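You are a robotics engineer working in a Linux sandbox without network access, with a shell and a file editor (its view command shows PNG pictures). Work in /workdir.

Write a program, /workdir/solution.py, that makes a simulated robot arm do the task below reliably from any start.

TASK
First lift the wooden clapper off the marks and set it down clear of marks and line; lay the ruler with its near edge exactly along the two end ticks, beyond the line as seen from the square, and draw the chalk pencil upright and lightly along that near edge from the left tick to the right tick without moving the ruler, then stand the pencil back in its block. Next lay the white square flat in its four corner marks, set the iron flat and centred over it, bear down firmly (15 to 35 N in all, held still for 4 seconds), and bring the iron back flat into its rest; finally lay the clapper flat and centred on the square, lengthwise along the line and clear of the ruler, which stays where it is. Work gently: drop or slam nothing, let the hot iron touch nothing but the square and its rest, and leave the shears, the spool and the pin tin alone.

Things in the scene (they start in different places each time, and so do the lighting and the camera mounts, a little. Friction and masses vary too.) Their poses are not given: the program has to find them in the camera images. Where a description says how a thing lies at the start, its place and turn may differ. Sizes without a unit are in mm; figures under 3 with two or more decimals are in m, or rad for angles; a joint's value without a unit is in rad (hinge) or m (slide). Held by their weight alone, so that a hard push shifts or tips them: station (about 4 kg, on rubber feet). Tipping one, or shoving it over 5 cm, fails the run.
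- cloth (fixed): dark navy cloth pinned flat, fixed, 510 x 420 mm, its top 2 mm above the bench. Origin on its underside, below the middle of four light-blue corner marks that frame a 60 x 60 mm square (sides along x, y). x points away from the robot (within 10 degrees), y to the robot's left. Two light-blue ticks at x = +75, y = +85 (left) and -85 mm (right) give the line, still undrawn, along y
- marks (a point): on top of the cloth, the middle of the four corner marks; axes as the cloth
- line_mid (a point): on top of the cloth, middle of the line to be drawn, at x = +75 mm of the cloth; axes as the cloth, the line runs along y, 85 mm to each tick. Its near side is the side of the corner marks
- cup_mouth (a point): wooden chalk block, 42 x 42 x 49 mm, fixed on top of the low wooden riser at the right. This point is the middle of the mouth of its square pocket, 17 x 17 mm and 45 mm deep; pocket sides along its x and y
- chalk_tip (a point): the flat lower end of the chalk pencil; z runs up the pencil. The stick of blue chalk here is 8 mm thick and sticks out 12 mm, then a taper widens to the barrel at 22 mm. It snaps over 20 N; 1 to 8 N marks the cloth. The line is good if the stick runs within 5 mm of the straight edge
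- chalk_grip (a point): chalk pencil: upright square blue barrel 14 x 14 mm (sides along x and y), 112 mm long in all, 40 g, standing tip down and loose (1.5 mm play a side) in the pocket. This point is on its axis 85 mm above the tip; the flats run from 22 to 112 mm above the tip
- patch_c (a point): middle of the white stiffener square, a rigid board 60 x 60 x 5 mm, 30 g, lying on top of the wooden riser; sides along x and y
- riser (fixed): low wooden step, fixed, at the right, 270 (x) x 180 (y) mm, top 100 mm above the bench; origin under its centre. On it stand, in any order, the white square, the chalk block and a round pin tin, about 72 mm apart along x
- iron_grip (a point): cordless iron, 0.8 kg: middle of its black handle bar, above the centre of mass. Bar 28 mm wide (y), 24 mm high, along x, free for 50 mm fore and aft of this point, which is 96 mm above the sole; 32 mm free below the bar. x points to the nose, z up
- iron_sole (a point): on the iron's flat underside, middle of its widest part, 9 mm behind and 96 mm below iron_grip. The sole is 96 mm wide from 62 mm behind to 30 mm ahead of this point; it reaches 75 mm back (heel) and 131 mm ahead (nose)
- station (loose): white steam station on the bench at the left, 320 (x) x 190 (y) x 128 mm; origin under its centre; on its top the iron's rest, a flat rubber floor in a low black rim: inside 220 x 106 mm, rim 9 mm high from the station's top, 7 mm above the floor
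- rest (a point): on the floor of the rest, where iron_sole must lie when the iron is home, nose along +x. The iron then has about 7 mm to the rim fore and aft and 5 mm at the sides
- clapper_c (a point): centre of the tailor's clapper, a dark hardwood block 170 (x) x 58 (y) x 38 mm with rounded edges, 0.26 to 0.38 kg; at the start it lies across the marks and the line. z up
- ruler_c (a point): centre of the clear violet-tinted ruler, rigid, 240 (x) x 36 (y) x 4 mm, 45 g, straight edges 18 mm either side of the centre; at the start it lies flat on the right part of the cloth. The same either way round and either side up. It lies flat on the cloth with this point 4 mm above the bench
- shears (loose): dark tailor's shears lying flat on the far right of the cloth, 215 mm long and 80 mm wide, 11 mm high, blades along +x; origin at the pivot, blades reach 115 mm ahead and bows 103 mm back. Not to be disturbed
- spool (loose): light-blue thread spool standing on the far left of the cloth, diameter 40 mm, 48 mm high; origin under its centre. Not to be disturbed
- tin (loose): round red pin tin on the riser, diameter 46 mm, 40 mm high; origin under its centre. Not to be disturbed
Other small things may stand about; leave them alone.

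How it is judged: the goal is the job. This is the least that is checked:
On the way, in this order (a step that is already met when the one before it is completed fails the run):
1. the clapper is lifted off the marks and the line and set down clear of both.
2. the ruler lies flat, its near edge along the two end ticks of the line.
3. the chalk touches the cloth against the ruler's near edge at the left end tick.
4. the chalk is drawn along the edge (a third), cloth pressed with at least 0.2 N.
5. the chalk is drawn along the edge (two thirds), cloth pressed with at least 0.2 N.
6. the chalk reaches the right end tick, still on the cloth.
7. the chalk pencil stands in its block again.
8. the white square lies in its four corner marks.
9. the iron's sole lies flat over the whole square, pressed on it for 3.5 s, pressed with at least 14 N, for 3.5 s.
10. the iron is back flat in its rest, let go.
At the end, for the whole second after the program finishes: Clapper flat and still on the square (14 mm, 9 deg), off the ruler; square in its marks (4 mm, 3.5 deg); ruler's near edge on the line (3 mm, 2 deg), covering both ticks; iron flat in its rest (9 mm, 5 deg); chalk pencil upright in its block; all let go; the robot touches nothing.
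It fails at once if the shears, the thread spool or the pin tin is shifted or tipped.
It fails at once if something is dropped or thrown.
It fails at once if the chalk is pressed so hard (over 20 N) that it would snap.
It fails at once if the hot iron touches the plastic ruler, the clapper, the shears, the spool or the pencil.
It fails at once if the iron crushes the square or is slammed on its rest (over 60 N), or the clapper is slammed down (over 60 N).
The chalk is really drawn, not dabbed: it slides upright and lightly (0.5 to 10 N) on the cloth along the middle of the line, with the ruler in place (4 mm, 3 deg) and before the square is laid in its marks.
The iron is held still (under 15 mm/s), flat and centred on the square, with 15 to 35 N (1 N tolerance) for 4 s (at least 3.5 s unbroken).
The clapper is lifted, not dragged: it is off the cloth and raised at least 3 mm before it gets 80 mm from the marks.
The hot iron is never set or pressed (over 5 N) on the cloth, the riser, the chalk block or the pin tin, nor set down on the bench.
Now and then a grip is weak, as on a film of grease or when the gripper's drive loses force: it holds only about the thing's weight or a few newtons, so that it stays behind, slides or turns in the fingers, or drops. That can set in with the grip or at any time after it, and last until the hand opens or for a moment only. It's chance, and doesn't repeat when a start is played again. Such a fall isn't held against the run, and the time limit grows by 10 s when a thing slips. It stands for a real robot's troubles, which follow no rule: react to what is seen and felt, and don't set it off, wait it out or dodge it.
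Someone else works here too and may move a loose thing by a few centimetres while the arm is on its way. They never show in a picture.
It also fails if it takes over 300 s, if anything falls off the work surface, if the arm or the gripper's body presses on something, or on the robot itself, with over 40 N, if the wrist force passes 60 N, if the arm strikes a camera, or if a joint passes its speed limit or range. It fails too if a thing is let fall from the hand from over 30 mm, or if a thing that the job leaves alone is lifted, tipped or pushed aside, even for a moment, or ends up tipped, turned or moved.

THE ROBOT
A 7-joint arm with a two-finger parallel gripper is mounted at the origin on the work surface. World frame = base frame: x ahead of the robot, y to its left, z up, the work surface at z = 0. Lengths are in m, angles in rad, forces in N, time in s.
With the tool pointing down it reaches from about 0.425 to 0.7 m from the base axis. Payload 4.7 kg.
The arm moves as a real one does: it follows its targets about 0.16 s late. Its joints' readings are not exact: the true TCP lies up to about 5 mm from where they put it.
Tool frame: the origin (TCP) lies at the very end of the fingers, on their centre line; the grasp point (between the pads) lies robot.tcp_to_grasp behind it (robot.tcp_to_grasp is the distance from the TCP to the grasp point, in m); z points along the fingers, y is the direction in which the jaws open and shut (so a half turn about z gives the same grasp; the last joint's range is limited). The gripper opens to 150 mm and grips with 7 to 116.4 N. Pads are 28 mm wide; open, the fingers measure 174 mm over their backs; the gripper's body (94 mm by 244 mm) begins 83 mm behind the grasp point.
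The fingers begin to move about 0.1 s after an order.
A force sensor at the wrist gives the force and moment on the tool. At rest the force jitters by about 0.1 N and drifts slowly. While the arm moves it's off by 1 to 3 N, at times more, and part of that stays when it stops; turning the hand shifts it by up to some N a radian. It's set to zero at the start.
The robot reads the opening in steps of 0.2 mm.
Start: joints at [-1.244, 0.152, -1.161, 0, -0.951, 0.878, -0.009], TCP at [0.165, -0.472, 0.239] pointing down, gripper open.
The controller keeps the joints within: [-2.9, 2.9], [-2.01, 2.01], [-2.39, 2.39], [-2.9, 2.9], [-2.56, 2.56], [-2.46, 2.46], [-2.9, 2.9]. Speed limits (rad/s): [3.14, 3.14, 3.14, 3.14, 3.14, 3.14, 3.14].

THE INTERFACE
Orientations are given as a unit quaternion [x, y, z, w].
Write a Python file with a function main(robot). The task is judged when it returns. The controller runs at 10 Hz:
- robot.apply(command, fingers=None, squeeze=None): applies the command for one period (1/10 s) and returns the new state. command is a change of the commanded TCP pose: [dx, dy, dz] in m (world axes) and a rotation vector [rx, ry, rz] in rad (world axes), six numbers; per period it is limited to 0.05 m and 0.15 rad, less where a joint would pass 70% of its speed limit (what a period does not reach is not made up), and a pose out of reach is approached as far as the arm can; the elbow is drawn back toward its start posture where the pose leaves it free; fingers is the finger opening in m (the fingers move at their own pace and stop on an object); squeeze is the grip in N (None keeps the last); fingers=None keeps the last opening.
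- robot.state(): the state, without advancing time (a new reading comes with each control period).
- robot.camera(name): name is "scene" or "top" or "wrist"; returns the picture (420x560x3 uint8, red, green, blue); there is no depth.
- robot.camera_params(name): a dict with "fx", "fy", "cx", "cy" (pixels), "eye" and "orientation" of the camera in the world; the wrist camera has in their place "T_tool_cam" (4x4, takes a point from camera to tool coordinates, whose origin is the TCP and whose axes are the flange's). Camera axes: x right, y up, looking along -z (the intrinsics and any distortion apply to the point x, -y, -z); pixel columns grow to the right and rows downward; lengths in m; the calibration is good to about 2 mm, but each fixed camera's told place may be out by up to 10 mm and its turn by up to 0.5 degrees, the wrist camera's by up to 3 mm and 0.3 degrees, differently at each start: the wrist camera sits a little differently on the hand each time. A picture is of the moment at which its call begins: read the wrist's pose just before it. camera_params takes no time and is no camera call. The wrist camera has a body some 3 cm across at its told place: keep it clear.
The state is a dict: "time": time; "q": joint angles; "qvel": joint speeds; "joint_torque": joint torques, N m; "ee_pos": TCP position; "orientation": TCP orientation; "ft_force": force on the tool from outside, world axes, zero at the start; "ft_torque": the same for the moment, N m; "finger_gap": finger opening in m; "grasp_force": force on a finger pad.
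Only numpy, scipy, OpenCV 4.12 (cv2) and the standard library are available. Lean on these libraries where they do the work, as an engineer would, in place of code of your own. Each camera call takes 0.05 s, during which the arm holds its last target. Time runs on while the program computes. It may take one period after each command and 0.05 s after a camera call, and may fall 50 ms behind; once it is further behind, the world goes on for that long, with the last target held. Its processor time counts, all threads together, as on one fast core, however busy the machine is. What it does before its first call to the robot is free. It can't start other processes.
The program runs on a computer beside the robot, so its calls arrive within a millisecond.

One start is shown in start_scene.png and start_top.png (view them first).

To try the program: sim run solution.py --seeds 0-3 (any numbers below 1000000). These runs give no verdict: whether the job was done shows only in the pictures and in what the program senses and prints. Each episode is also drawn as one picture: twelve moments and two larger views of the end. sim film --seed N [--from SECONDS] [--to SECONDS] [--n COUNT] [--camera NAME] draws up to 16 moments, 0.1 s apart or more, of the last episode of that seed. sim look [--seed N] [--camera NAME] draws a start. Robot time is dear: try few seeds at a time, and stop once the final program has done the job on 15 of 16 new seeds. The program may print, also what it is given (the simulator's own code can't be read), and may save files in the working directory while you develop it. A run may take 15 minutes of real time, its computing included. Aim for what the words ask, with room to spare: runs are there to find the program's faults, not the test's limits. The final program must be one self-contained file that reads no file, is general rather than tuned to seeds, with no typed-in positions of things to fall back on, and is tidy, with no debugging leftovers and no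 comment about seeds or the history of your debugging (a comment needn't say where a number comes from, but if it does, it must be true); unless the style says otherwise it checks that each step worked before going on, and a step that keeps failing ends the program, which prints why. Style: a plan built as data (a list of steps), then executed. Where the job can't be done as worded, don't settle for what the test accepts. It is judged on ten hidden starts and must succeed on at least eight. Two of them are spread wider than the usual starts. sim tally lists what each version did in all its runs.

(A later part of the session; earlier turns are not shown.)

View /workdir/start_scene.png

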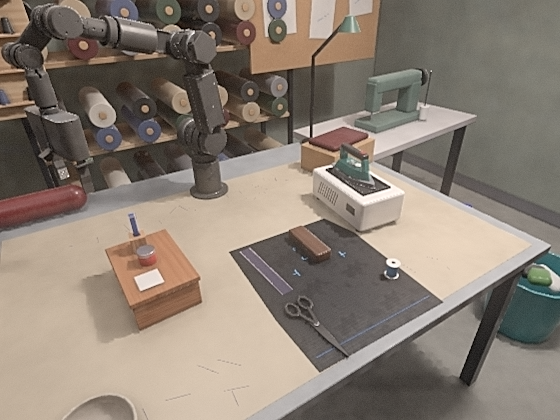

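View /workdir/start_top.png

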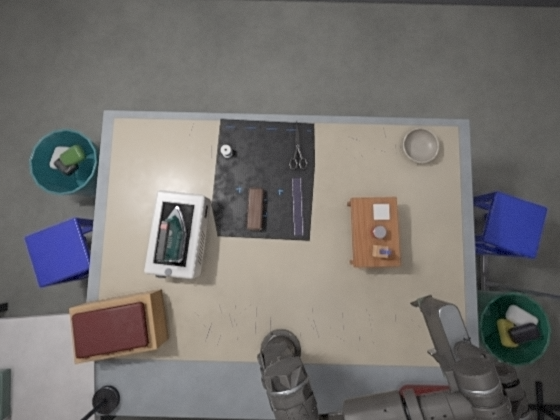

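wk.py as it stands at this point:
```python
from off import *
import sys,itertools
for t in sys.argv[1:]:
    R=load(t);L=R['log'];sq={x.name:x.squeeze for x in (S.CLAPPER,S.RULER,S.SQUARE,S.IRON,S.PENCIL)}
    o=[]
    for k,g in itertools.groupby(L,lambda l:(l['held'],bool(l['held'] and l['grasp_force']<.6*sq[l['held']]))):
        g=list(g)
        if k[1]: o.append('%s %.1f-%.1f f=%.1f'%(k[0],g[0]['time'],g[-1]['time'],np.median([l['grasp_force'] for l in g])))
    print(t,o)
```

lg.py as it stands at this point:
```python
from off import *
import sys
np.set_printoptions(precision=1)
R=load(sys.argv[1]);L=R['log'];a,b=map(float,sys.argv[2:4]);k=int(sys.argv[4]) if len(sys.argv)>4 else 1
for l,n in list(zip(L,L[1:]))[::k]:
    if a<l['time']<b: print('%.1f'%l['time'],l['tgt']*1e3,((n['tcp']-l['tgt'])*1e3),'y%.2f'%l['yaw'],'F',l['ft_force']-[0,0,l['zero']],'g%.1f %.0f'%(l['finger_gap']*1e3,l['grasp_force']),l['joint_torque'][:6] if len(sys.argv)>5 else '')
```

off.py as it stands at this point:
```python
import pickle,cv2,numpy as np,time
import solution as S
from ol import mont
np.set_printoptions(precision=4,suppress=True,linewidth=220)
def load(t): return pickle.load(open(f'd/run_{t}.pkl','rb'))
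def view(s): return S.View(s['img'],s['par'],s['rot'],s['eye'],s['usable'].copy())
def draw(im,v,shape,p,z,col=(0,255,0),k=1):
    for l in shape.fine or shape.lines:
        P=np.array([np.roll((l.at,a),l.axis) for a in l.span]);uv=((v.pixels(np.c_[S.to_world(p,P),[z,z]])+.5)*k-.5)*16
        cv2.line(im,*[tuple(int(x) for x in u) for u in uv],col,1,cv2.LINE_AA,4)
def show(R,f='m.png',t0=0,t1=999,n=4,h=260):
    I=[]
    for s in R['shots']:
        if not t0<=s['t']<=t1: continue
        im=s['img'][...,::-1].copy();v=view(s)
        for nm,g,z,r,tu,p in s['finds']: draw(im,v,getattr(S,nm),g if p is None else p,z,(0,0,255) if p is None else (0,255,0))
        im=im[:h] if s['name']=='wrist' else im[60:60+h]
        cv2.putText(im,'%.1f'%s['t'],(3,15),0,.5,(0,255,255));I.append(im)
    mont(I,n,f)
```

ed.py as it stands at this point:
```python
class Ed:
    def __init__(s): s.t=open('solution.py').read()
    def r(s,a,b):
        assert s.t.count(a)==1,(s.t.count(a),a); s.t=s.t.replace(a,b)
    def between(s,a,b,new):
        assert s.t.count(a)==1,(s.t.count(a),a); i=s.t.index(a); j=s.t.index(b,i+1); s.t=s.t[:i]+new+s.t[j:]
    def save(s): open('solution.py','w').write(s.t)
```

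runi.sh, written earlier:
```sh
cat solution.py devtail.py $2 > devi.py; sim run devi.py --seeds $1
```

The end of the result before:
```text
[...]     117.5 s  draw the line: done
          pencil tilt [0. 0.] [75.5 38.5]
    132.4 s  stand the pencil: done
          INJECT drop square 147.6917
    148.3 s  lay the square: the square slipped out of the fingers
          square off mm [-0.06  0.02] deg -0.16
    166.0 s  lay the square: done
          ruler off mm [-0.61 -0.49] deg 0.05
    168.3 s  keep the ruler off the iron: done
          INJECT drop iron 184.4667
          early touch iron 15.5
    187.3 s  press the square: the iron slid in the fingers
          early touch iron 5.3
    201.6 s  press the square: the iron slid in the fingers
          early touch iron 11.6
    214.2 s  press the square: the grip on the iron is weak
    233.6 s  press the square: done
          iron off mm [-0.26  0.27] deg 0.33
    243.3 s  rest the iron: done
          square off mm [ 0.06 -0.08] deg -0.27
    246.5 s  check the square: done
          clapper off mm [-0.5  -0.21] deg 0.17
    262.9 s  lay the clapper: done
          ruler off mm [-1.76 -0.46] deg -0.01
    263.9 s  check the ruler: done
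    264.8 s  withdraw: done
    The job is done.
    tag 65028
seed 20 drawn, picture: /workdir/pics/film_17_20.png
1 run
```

```bash
cd /workdir; python3 wk.py 65028; python3 lg.py 65028 184 216 3;  python3 -c "
from off import *
show(load(65028),t0=147,t1=220)"
```

View /workdir/m.png

```text
65028 ['pencil 71.4-71.6 f=0.0', 'square 147.9-148.3 f=0.0', 'iron 184.7-186.1 f=7.0', 'iron 199.5-200.2 f=7.0', 'iron 208.5-213.8 f=32.2']
184.2 [ 487.4 -108.9  111.3] [-0.4 -0.4  2.4] y-1.56 F [ 1.4 -0.6  0.1] g27.5 100 
184.5 [ 487.4 -108.9  107.1] [-0.3 -0.4  2.4] y-1.56 F [ 1.5 -0.7  0.1] g27.5 100 
184.8 [ 487.4 -108.9  108.7] [ 0.7 -0.7 -1.7] y-1.56 F [ 1.3 -0.7  7.3] g39.6 0 
185.1 [ 487.4 -108.9  108.7] [-0.4 -0.4 -1.6] y-1.56 F [ 1.7 -0.6  7.7] g27.9 7 
185.4 [ 487.4 -108.9  106.6] [-0.4 -0.4  0.5] y-1.56 F [ 1.4 -0.6  7.2] g27.9 7 
185.7 [ 487.4 -108.9  104.5] [-0.4 -0.4  2.6] y-1.56 F [ 1.4 -0.8  7.3] g27.9 7 
186.0 [ 487.4 -108.9  102.4] [-0.3 -0.4  4.6] y-1.56 F [-0.3 -0.5 16. ] g27.9 7 
186.3 [ 487.4 -108.9  107. ] [-0.2 -0.5 -0.9] y-1.56 F [ 1.1 -0.6  6.7] g41.6 0 
186.6 [ 487.4 -108.9  108.4] [-1.  -0.2 -2. ] y-1.56 F [ 1.3 -0.6  8.2] g54.1 0 
186.9 [ 487.4 -108.9  112.6] [-1.5 -0.1 -4.2] y-1.56 F [ 1.6 -0.7  7.9] g54.1 0 
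187.2 [ 487.4 -108.9  124.4] [-1.1 -0.2 -9.5] y-1.56 F [ 1.6 -0.3  7.4] g54.1 0 
187.5 [ 487.4 -108.9  133.5] [-0.2  0.  -5. ] y-1.56 F [ 1.6 -0.5  7.3] g54.1 0 
187.8 [ 487.4 -108.9  155.6] [ 0.  -0.1 -8.6] y-1.56 F [ 1.8 -0.6  7.9] g54.1 0 
188.1 [487.2 -88.2 146.8] [  1.3 -13.7   8.5] y-1.56 F [ 1.6 -1.5  8.7] g55.9 0 
188.4 [487.1 -76.9 142. ] [ 0.2 -0.7  2.6] y-1.56 F [ 1.1 -0.5  8.1] g56.1 0 
188.7 [487.1 -76.9 142. ] [-1.  -0.1  0.4] y-1.56 F [ 1.6 -1.4  7.6] g56.1 0 
189.1 [487.2 -99.  136.8] [ 1.  18.6  5.7] y-1.57 F [1.5 1.  8. ] g56.1 0 
189.4 [ 487.2 -111.   132. ] [-2.3 -1.5  2.7] y-1.57 F [ 1.3 -2.8  8. ] g56.1 0 
189.7 [ 487.2 -111.   130. ] [0.6 1.4 1.4] y-1.57 F [ 1.4 -0.2  7.9] g56.1 0 
190.0 [ 487.2 -111.   130. ] [0.2 1.5 0.4] y-1.57 F [ 1.4 -0.9  7.9] g56.1 0 
190.3 [ 487.2 -111.   130. ] [-0.1  0.4  0.3] y-1.57 F [ 1.4 -0.7  8. ] g56.1 0 
190.6 [ 487.2 -111.   130. ] [-0.2  0.2  0.3] y-1.57 F [ 1.4 -0.7  7.9] g56.1 0 
190.9 [ 487.2 -111.   125.2] [-0.1  0.2  2.9] y-1.57 F [ 1.8 -1.  -0.1] g56.1 0 
191.2 [ 487.2 -111.   119.8] [-0.3 -0.2  3. ] y-1.57 F [ 1.6 -0.5  0. ] g56.1 0 
191.5 [ 487.2 -111.   114.4] [-0.3 -0.2  3. ] y-1.57 F [ 2.  -0.6  0.1] g56.1 0 
191.8 [ 487.2 -111.   108. ] [-0.3 -0.3  4.1] y-1.57 F [ 1.7 -0.8  0.2] g56.1 0 
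192.1 [ 487.2 -111.    97.1] [-0.4 -0.2  5.2] y-1.57 F [ 1.7 -0.8 -0. ] g56.1 0 
192.4 [ 487.2 -111.    93.1] [-0.3 -0.2  2.3] y-1.57 F [ 1.7 -1.1 -0.1] g56.1 0 
192.7 [ 487.2 -111.    91.5] [-0.3 -0.2  0.7] y-1.57 F [ 1.8 -0.5 -0.2] g56.1 0 
193.0 [ 487.2 -111.    91.5] [-0.3 -0.2  0.3] y-1.57 F [ 1.7 -0.6 -0. ] g52.6 0 
193.3 [ 487.2 -111.    91.5] [-0.3 -0.3  0.3] y-1.57 F [ 1.5 -0.7 -0.1] g40.6 0 
193.6 [ 487.2 -111.    91.5] [-0.2 -0.3  0.2] y-1.57 F [ 1.5 -0.7 -0.1] g28.6 0 
193.9 [ 487.2 -111.    91.5] [-0.2 -0.3  0.2] y-1.57 F [ 1.4 -0.5  0.1] g27.5 100 
194.2 [ 487.2 -111.    92.9] [-0.2 -0.3 -1.2] y-1.57 F [ 1.4 -0.5 -0.1] g27.5 100 
194.5 [ 487.2 -111.    97.1] [-0.2 -0.3 -5.4] y-1.57 F [ 1.6 -0.8 -0.5] g27.5 100 
194.8 [ 487.2 -111.   101.3] [-5.6  1.  -6.4] y-1.57 F [ 1.  -1.3 -6.7] g27.7 66 
195.1 [ 487.2 -111.   103.5] [ 1.5 -0.7 -0.9] y-1.57 F [ 1.9 -1.  -7.4] g27.5 100 
195.4 [ 487.2 -111.   107.8] [-0.9 -0.1 -4.1] y-1.57 F [ 1.4 -0.8 -8.6] g27.5 100 
195.7 [ 487.2 -111.   140.2] [ -0.3  -0.2 -15.8] y-1.57 F [ 1.3 -1.1 -7.8] g27.5 100 
196.0 [ 487.4 -108.9  144.5] [-0.4 -2.3 -0.6] y-1.56 F [ 1.6 -0.9 -7.4] g27.5 100 
196.3 [ 487.4 -108.9  123.4] [ 0.1 -1.1 18.2] y-1.56 F [ 1.5 -0.3 -5.9] g27.5 100 
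196.6 [ 487.4 -108.9  119.5] [-0.8 -0.2  3.2] y-1.56 F [ 1.1 -0.8 -8.3] g27.5 100 
196.9 [ 487.4 -108.9  119.5] [-0.4 -0.2  0.8] y-1.56 F [ 1.5 -0.6 -8.1] g27.5 100 
197.2 [ 487.4 -108.9  119.5] [-0.2  0.3  0.3] y-1.56 F [ 1.5 -0.4 -7.8] g27.5 100 
197.5 [ 487.4 -108.9  116.9] [-0.3  0.3  2.1] y-1.56 F [ 1.1 -0.9  0.1] g27.5 100 
197.8 [ 487.4 -108.9  112.7] [-0.2  0.2  2.4] y-1.56 F [ 1.2 -1.   0. ] g27.5 100 
198.1 [ 487.4 -108.9  108.5] [-0.2  0.3  2.4] y-1.56 F [ 1.5 -0.8 -0. ] g27.5 100 
198.4 [ 487.4 -108.9  104.3] [-0.2  0.3  2.4] y-1.56 F [ 1.5 -0.6 -0.1] g27.5 100 
198.7 [ 487.4 -108.9  100.1] [-0.2  0.2  2.4] y-1.56 F [ 1.5 -0.9  0.1] g27.5 100 
199.0 [ 487.4 -108.9   96.8] [-0.2  0.3  1.7] y-1.56 F [ 1.5 -0.8 -0.1] g27.5 100 
199.3 [ 487.4 -108.9   94.7] [-0.1  0.2  2.2] y-1.56 F [ 0.9 -0.7  5.6] g27.5 100 
199.6 [ 487.4 -108.9   96.9] [-0.1  0.2 -0.1] y-1.56 F [ 0.6 -0.8  7.4] g27.9 7 
199.9 [ 487.4 -108.9   95.5] [-0.1  0.2  1.3] y-1.56 F [0.6 0.  7.2] g27.9 7 
200.2 [ 487.4 -108.9   96.8] [-0.   0.1 -0. ] y-1.56 F [-1.1  0.1 15.2] g27.9 7 
200.5 [ 487.4 -108.9   96.8] [ 1.3 -0.3 -0.7] y-1.56 F [ 1.3 -0.8  6.8] g52.4 0 
200.8 [ 487.4 -108.9   99.6] [-0.4  0.2 -3.3] y-1.56 F [ 1.4 -0.7  7.4] g54.1 0 
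201.1 [ 487.4 -108.9  103.8] [-2.3  0.6 -5.4] y-1.56 F [ 1.4 -0.9  7.6] g54.1 0 
201.4 [ 487.4 -108.9  116.6] [-0.9  0.3 -9.8] y-1.56 F [ 1.8 -1.2  7.4] g54.1 0 
201.7 [ 487.4 -108.9  129.4] [ 0.2  0.  -3.6] y-1.56 F [ 1.3 -1.2  8.4] g54.1 0 
202.0 [ 487.4 -108.9  151.4] [ -0.6   0.2 -12.9] y-1.56 F [ 1.2 -0.7  7.5] g54.1 0 
202.3 [487.3 -97.7 150.7] [ -0.2 -10.8   3.4] y-1.56 F [ 1.3 -1.   7.3] g55.7 0 
202.6 [487.1 -76.9 142. ] [ 0.8 -8.7  5.8] y-1.56 F [ 1.  -2.2  7.1] g56.1 0 
202.9 [487.1 -76.9 142. ] [-0.7  0.   0.7] y-1.56 F [ 1.5 -0.8  7.7] g56.1 0 
203.2 [ 487.9 -103.1  135.2] [-0.2 16.9  6.9] y-1.57 F [2.  0.2 8.8] g56.1 0 
203.5 [ 488.1 -108.   130. ] [-2.5 -6.9  3.7] y-1.57 F [ 1.2 -3.2  7.1] g56.1 0 
203.8 [ 488.1 -108.   130. ] [0.6 2.1 0.9] y-1.57 F [ 1.2 -1.   7.6] g56.1 0 
204.1 [ 488.1 -108.   130. ] [0.3 2.8 0.3] y-1.57 F [ 1.5 -0.9  8. ] g56.1 0 
204.4 [ 488.1 -108.   130. ] [0.3 1.4 0.3] y-1.57 F [ 1.4 -0.8  7.9] g56.1 0 
204.7 [ 488.1 -108.   130. ] [-0.   0.   0.3] y-1.57 F [ 1.7 -0.7  7.6] g56.1 0 
205.0 [ 488.1 -108.   128.8] [-0.1 -0.1  1.5] y-1.57 F [ 1.7 -0.8 -0. ] g56.1 0 
205.3 [ 488.1 -108.   123.4] [-0.5 -0.1  2.8] y-1.57 F [ 1.6 -0.8  0.1] g56.1 0 
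205.6 [ 488.1 -108.   118. ] [-0.3 -0.1  3. ] y-1.57 F [ 1.5 -1.   0. ] g56.1 0 
205.9 [ 488.1 -108.   112.6] [-0.3 -0.1  3. ] y-1.57 F [ 1.5 -0.9  0. ] g56.1 0 
206.2 [ 488.1 -108.   103.8] [-0.1 -0.1  5.8] y-1.57 F [ 1.2 -0.7  0.4] g56.1 0 
206.5 [ 488.1 -108.    95.5] [-0.4 -0.1  3.6] y-1.57 F [ 1.9 -0.7 -0. ] g56.1 0 
206.8 [ 488.1 -108.    91.9] [-0.2 -0.1  2.2] y-1.57 F [ 1.4 -0.7  0.1] g56.1 0 
207.1 [ 488.1 -108.    91.5] [-0.3 -0.1  0.4] y-1.57 F [ 1.5 -1.   0.1] g56.1 0 
207.4 [ 488.1 -108.    91.5] [-0.2 -0.1  0.3] y-1.57 F [ 1.4 -0.8  0.2] g48.6 0 
207.7 [ 488.1 -108.    91.5] [-0.2 -0.1  0.3] y-1.57 F [ 1.5 -0.8  0.1] g36.7 0 
208.0 [ 488.1 -108.    91.5] [-0.8 -0.2  0.2] y-1.57 F [ 1.5 -0.4  0.1] g27.5 100 
208.3 [ 488.1 -108.    91.5] [-0.9 -0.2  0.2] y-1.57 F [ 1.3 -0.7  0.1] g27.9 32 
208.6 [ 488.1 -108.    94.3] [-0.8 -0.2 -2.6] y-1.57 F [ 0.7 -0.4  0.5] g27.9 32 
208.9 [ 488.1 -108.    98.5] [-0.8 -0.2 -6.7] y-1.57 F [ 1.6 -0.6 -3. ] g27.9 32 
209.2 [ 488.1 -108.   102.4] [-0.8 -0.2 -3.6] y-1.57 F [ 1.4 -1.1 -2.9] g27.9 32 
209.5 [ 488.1 -108.   103.5] [-0.8 -0.2 -0.2] y-1.57 F [ 1.2 -0.8 -2.9] g27.7 32 
209.8 [ 488.1 -108.   103.5] [-0.8 -0.2  0.2] y-1.57 F [ 1.2 -0.8 -2.8] g27.7 32 
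210.1 [ 488.1 -108.   103.5] [-0.8 -0.2  0.2] y-1.57 F [ 1.3 -0.8 -3. ] g27.7 32 
210.4 [ 488.1 -108.   103.5] [-0.8 -0.2  0.3] y-1.57 F [ 1.3 -0.8 -2.9] g27.7 32 
210.7 [ 488.1 -108.   103.5] [-0.8 -0.2  0.3] y-1.57 F [ 1.2 -0.9 -2.9] g27.7 32 
211.0 [ 488.1 -108.   103.5] [-0.8 -0.2  0.3] y-1.57 F [ 0.9 -0.9 -2.4] g27.7 32 
211.3 [ 488.1 -108.   103.5] [-0.8 -0.2  0.3] y-1.57 F [ 0.6 -0.9 -2.1] g27.7 32 
211.6 [ 488.1 -108.   103.5] [-0.8 -0.2  0.3] y-1.57 F [ 0.6 -0.8 -2.3] g27.7 32 
211.9 [ 488.1 -108.   103.5] [-0.8 -0.2  0.3] y-1.57 F [ 0.5 -0.8 -2.2] g27.7 32 
212.2 [ 488.1 -108.    99.5] [ 0.4 -0.5  4.3] y-1.57 F [ 0.4 -0.7  0.7] g27.7 32 
212.5 [ 488.1 -108.   103.8] [ 1.9 -0.9 -0.6] y-1.57 F [ 0.3 -0.9  4.4] g27.7 32 
212.8 [ 488.1 -108.   103.8] [ 1.9 -0.9 -0.6] y-1.57 F [ 1.6 -1.   1.3] g27.9 7 
213.1 [ 488.1 -108.   101.7] [ 1.8 -0.8  1.5] y-1.57 F [ 2.5 -1.3  0.3] g27.9 7 
213.4 [ 488.1 -108.    99.6] [ 1.5 -0.7  3.6] y-1.57 F [ 2.1 -1.3  0.5] g27.9 7 
213.7 [ 488.1 -108.    97.5] [ 1.5 -0.7  5.6] y-1.57 F [ 1.1 -1.3 12.6] g27.9 7 
214.0 [ 488.1 -108.   103.1] [-3.2  0.4 -1.4] y-1.57 F [ 0.9 -1.3  0.6] g41.6 0 
214.3 [ 488.1 -108.   104.5] [-2.4  0.3 -2.4] y-1.57 F [ 1.4 -0.8  2.9] g55.9 0 
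214.6 [ 488.1 -108.   108.7] [-0.6  0.2 -3.3] y-1.57 F [ 1.7 -1.   2.4] g56.1 0 
214.9 [ 488.1 -108.   133.1] [ -1.    0.4 -16. ] y-1.57 F [ 0.6 -0.9  1. ] g56.1 0 
215.2 [488.1 -92.  139.8] [ -0.6 -14.8  -2.6] y-1.57 F [ 2.  -1.4  2.4] g56.1 0 
215.5 [488.1 -76.  142. ] [ 2.1 -0.3  1.5] y-1.57 F [ 1.3 -2.6  3.1] g56.1 0 
215.8 [488.1 -76.  142. ] [1.9 0.6 2.2] y-1.57 F [ 1.6 -0.8  2.4] g56.1 0
```

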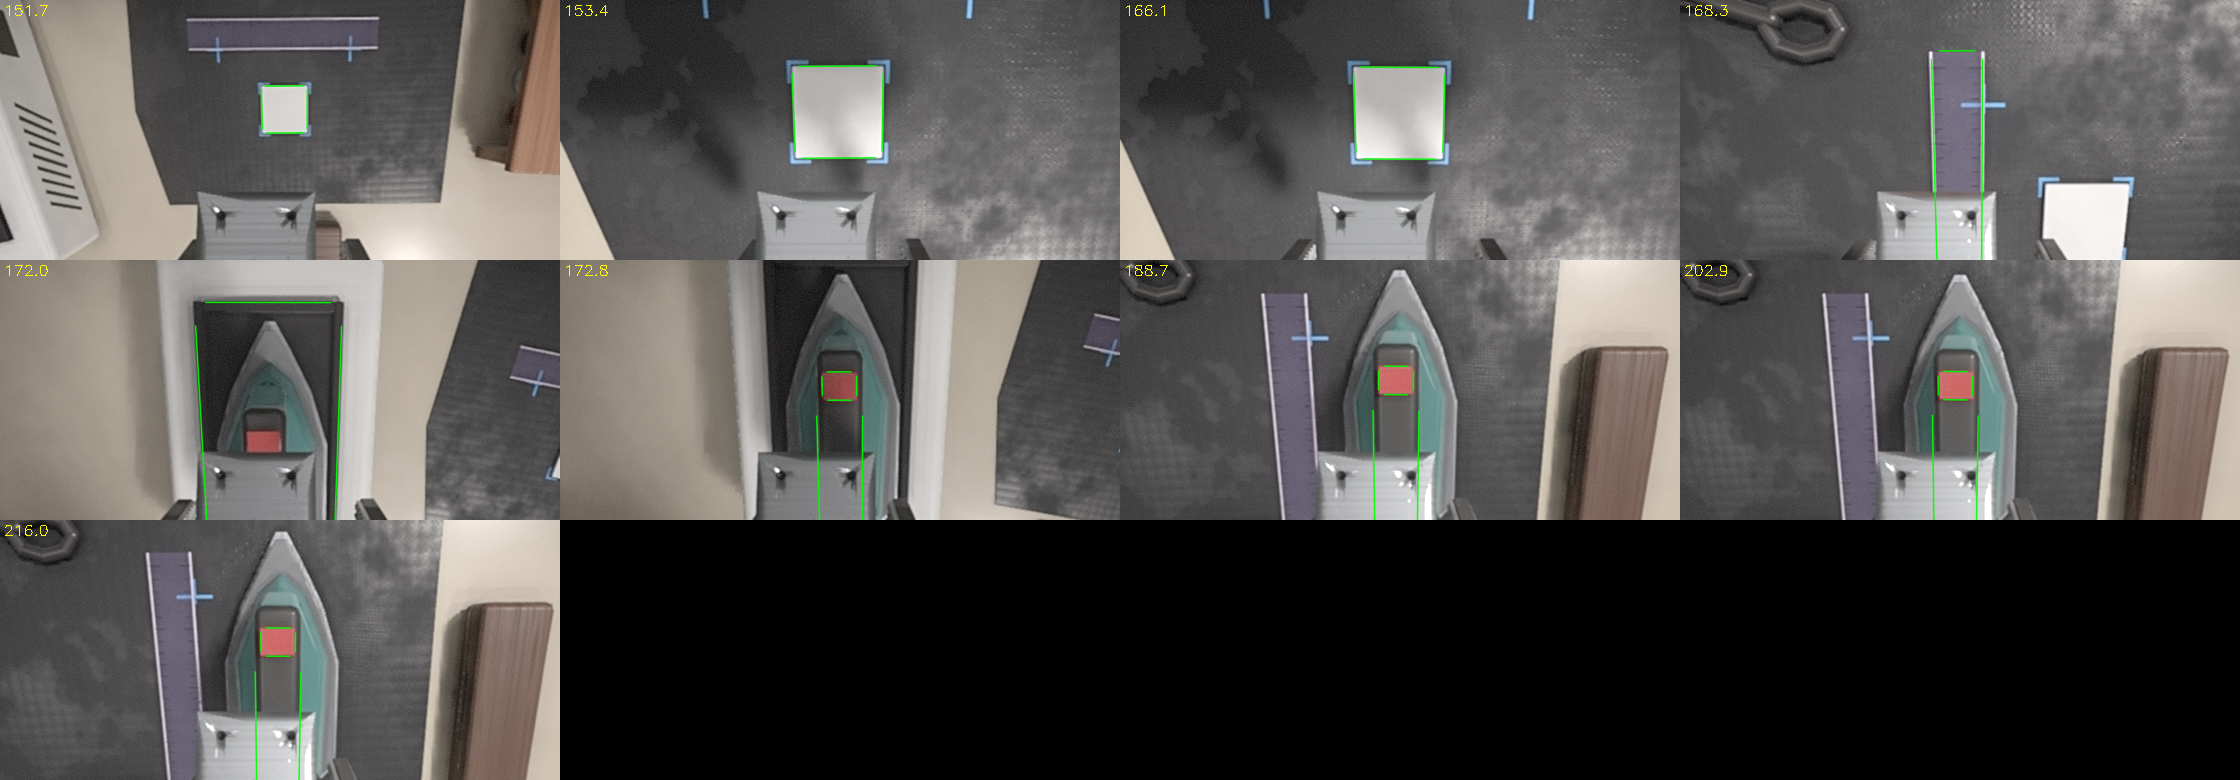

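```bash
cd /workdir; python3 - <<'E'
from ed import Ed
e=Ed()
e.r("            boxes.append((-length / 2, length / 2, 0.0, width / 2, -self.hang))","            boxes.append((-length / 2, length / 2, 0.0, width / 2, -self.hang - SLIDE_ALLOWANCE))")
e.r("CRUISE_FLOOR = 0.060        # above the spool, the clapper and all that lies flat\n","CRUISE_FLOOR = 0.060        # above the spool, the clapper and all that lies flat\nSLIDE_ALLOWANCE = 0.012     # extra room under a held thing, which may have slid down\n")
e.r('''            if arm.grip_is_weak or arm.weakened:
                return False
            raise Failure(f"the {thing.name} did not touch down")
''','''            return False
''')
e.r("        arm, thing = self.arm, self.arm.held\n        z = floor + self.hang\n        arm.steady()","        arm, thing = self.arm, self.arm.held\n        z = floor + self.hang\n        arm.steady()")
e.r("    tries: int = 4","    tries: int = 5")
e.save()
E
cat > injA.py <<'E'
_done={}
_s0=Job.stroke
def _s1(s,line,length):
    if 'p' not in _done:
        _done['p']=1;a=s.arm
        s.travel(compose(line,0.06,-0.07),CLOTH_TOP+s.hang+.02);a.move(z=CLOTH_TOP+s.hang+.006,tilt=(.22,.03));a.wait(.5)
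        a.held=None;a.fingers(.08);a.wait(.5);print('      INJECT pencil drop');raise Dropped(PENCIL)
    return _s0(s,line,length)
Job.stroke=_s1
E
cat > injB.py <<'E'
_done={}
_s0=Job.stroke
def _s1(s,line,length):
    _s0(s,line,length)
    if 'p' not in _done:
        _done['p']=1;a=s.arm
        a.move(compose(a.pose,-.05,-.03));a.steady();a.descend([(0.05,.007)],1.0)
        a.held=None;a.fingers(.0155);t=0.25
        a.move(compose(a.pose,-.0115*np.sin(t)),tilt=t*turn2(a.yaw)[:,1]);a.gap=0.;a.wait(.5);a.held=PENCIL
        a.lift(a.tcp[2]+.02);a.move(tilt=(0.,0.));print('      INJECT pencil turn')
Job.stroke=_s1
_l0=Job.lower
def _l1(s,pose,floor):
    a=s.arm
    if a.held is CLAPPER and 'c' not in _done:
        _done['c']=1;s.travel(compose(s.poses['marks'],-.04,.07,.7),.03);a.settle();a.held=None;a.fingers(.1);print('      INJECT clapper drop');raise Dropped(CLAPPER)
    return _l0(s,pose,floor)
Job.lower=_l1
E
sh runi.sh 21 injA.py; sh runi.sh 22 injB.py
```

```text
seed 21: ran (227.35 s, 3.0 s of it while the program computed)
  peaks (forces smoothed over 0.04 s; joint_speed as a share of its limit): {'wrist_N': 20.55, 'joint_speed': 0.49}
  printed:
      0.0 s  survey the bench: done
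      2.3 s  survey the riser: done
      4.3 s  survey the cloth: done
          clapper off mm [ 1.18 -1.43] deg -0.08
     20.6 s  lift the clapper aside: done
     39.6 s  measure the marks: done
          ruler off mm [ 0.39 -0.16] deg -0.01
     55.7 s  lay the ruler: done
          pencil tilt [0. 0.] [74.5 29.1]
          ruler off mm [ 0.48 -0.19] deg 0.03
          INJECT pencil drop
     73.5 s  draw the line: the pencil slipped out of the fingers
          pencil tilt [0. 0.] [75.5 28.7]
          ruler off mm [ 0.56 -0.19] deg 0.03
          stroke along -0.1..170.9 across -2.07..1.44 z 1.8..2.0 lean 4.4 F 2.4 3.5 4.1
    138.8 s  draw the line: done
          pencil tilt [0. 0.] [76.1 29.3]
    153.0 s  stand the pencil: done
          square off mm [ 0.03 -0.38] deg 0.08
    169.6 s  lay the square: done
          ruler off mm [ 0.56 -0.17] deg -0.01
    170.7 s  keep the ruler off the iron: done
    194.7 s  press the square: done
          iron off mm [ 0.01 -0.59] deg 0.83
    204.4 s  rest the iron: done
          square off mm [ 0.02 -0.38] deg -0.08
    207.5 s  check the square: done
          clapper off mm [-0.66  0.38] deg -0.10
    223.8 s  lay the clapper: done
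          ruler off mm [-0.63 -0.24] deg 0.08
    224.9 s  check the ruler: done
    225.9 s  withdraw: done
    The job is done.
    tag 64268
seed 21 drawn, picture: /workdir/pics/film_18_21.png
1 run
seed 22: ran (226.36 s, 2.31 s of it while the program computed)
  peaks (forces smoothed over 0.04 s; joint_speed as a share of its limit): {'wrist_N': 20.59, 'joint_speed': 0.48}
  printed:
      0.0 s  survey the bench: done
      2.6 s  survey the riser: done
      5.0 s  survey the cloth: done
          INJECT clapper drop
     15.9 s  lift the clapper aside: the clapper slipped out of the fingers
          early touch clapper 9.8
     30.9 s  lift the clapper aside: the grip on the clapper is weak
          clapper off mm [ 0.67 -1.06] deg 0.16
     46.4 s  lift the clapper aside: done
     68.8 s  measure the marks: done
          ruler off mm [ 0.42 -0.25] deg 0.06
     84.9 s  lay the ruler: done
          early touch pencil 2.8
     97.6 s  draw the line: the grip on the pencil is weak
          pencil tilt [0. 0.] [66.6 33.1]
          ruler off mm [ 0.37 -0.3 ] deg 0.06
          stroke along -0.7..171.0 across -0.44..0.61 z 2.6..2.8 lean 1.3 F 2.6 3.5 4.2
          INJECT pencil turn
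    136.8 s  draw the line: done
          pencil tilt [0. 0.] [67.3 28.4]
    151.7 s  stand the pencil: done
          square off mm [ 0.03 -0.33] deg 0.26
    166.5 s  lay the square: done
          ruler off mm [ 0.28 -0.31] deg 0.10
    167.8 s  keep the ruler off the iron: done
    193.0 s  press the square: done
          iron off mm [ 0.81 -1.  ] deg 0.29
    202.8 s  rest the iron: done
          square off mm [ 0.14 -0.35] deg 0.09
    206.2 s  check the square: done
          clapper off mm [ 0.16 -0.07] deg -0.03
    222.7 s  lay the clapper: done
          ruler off mm [-0.94 -0.21] deg 0.06
    223.8 s  check the ruler: done
    224.8 s  withdraw: done
    The job is done.
    tag 34375
seed 22 drawn, picture: /workdir/pics/film_19_22.png
1 run
```

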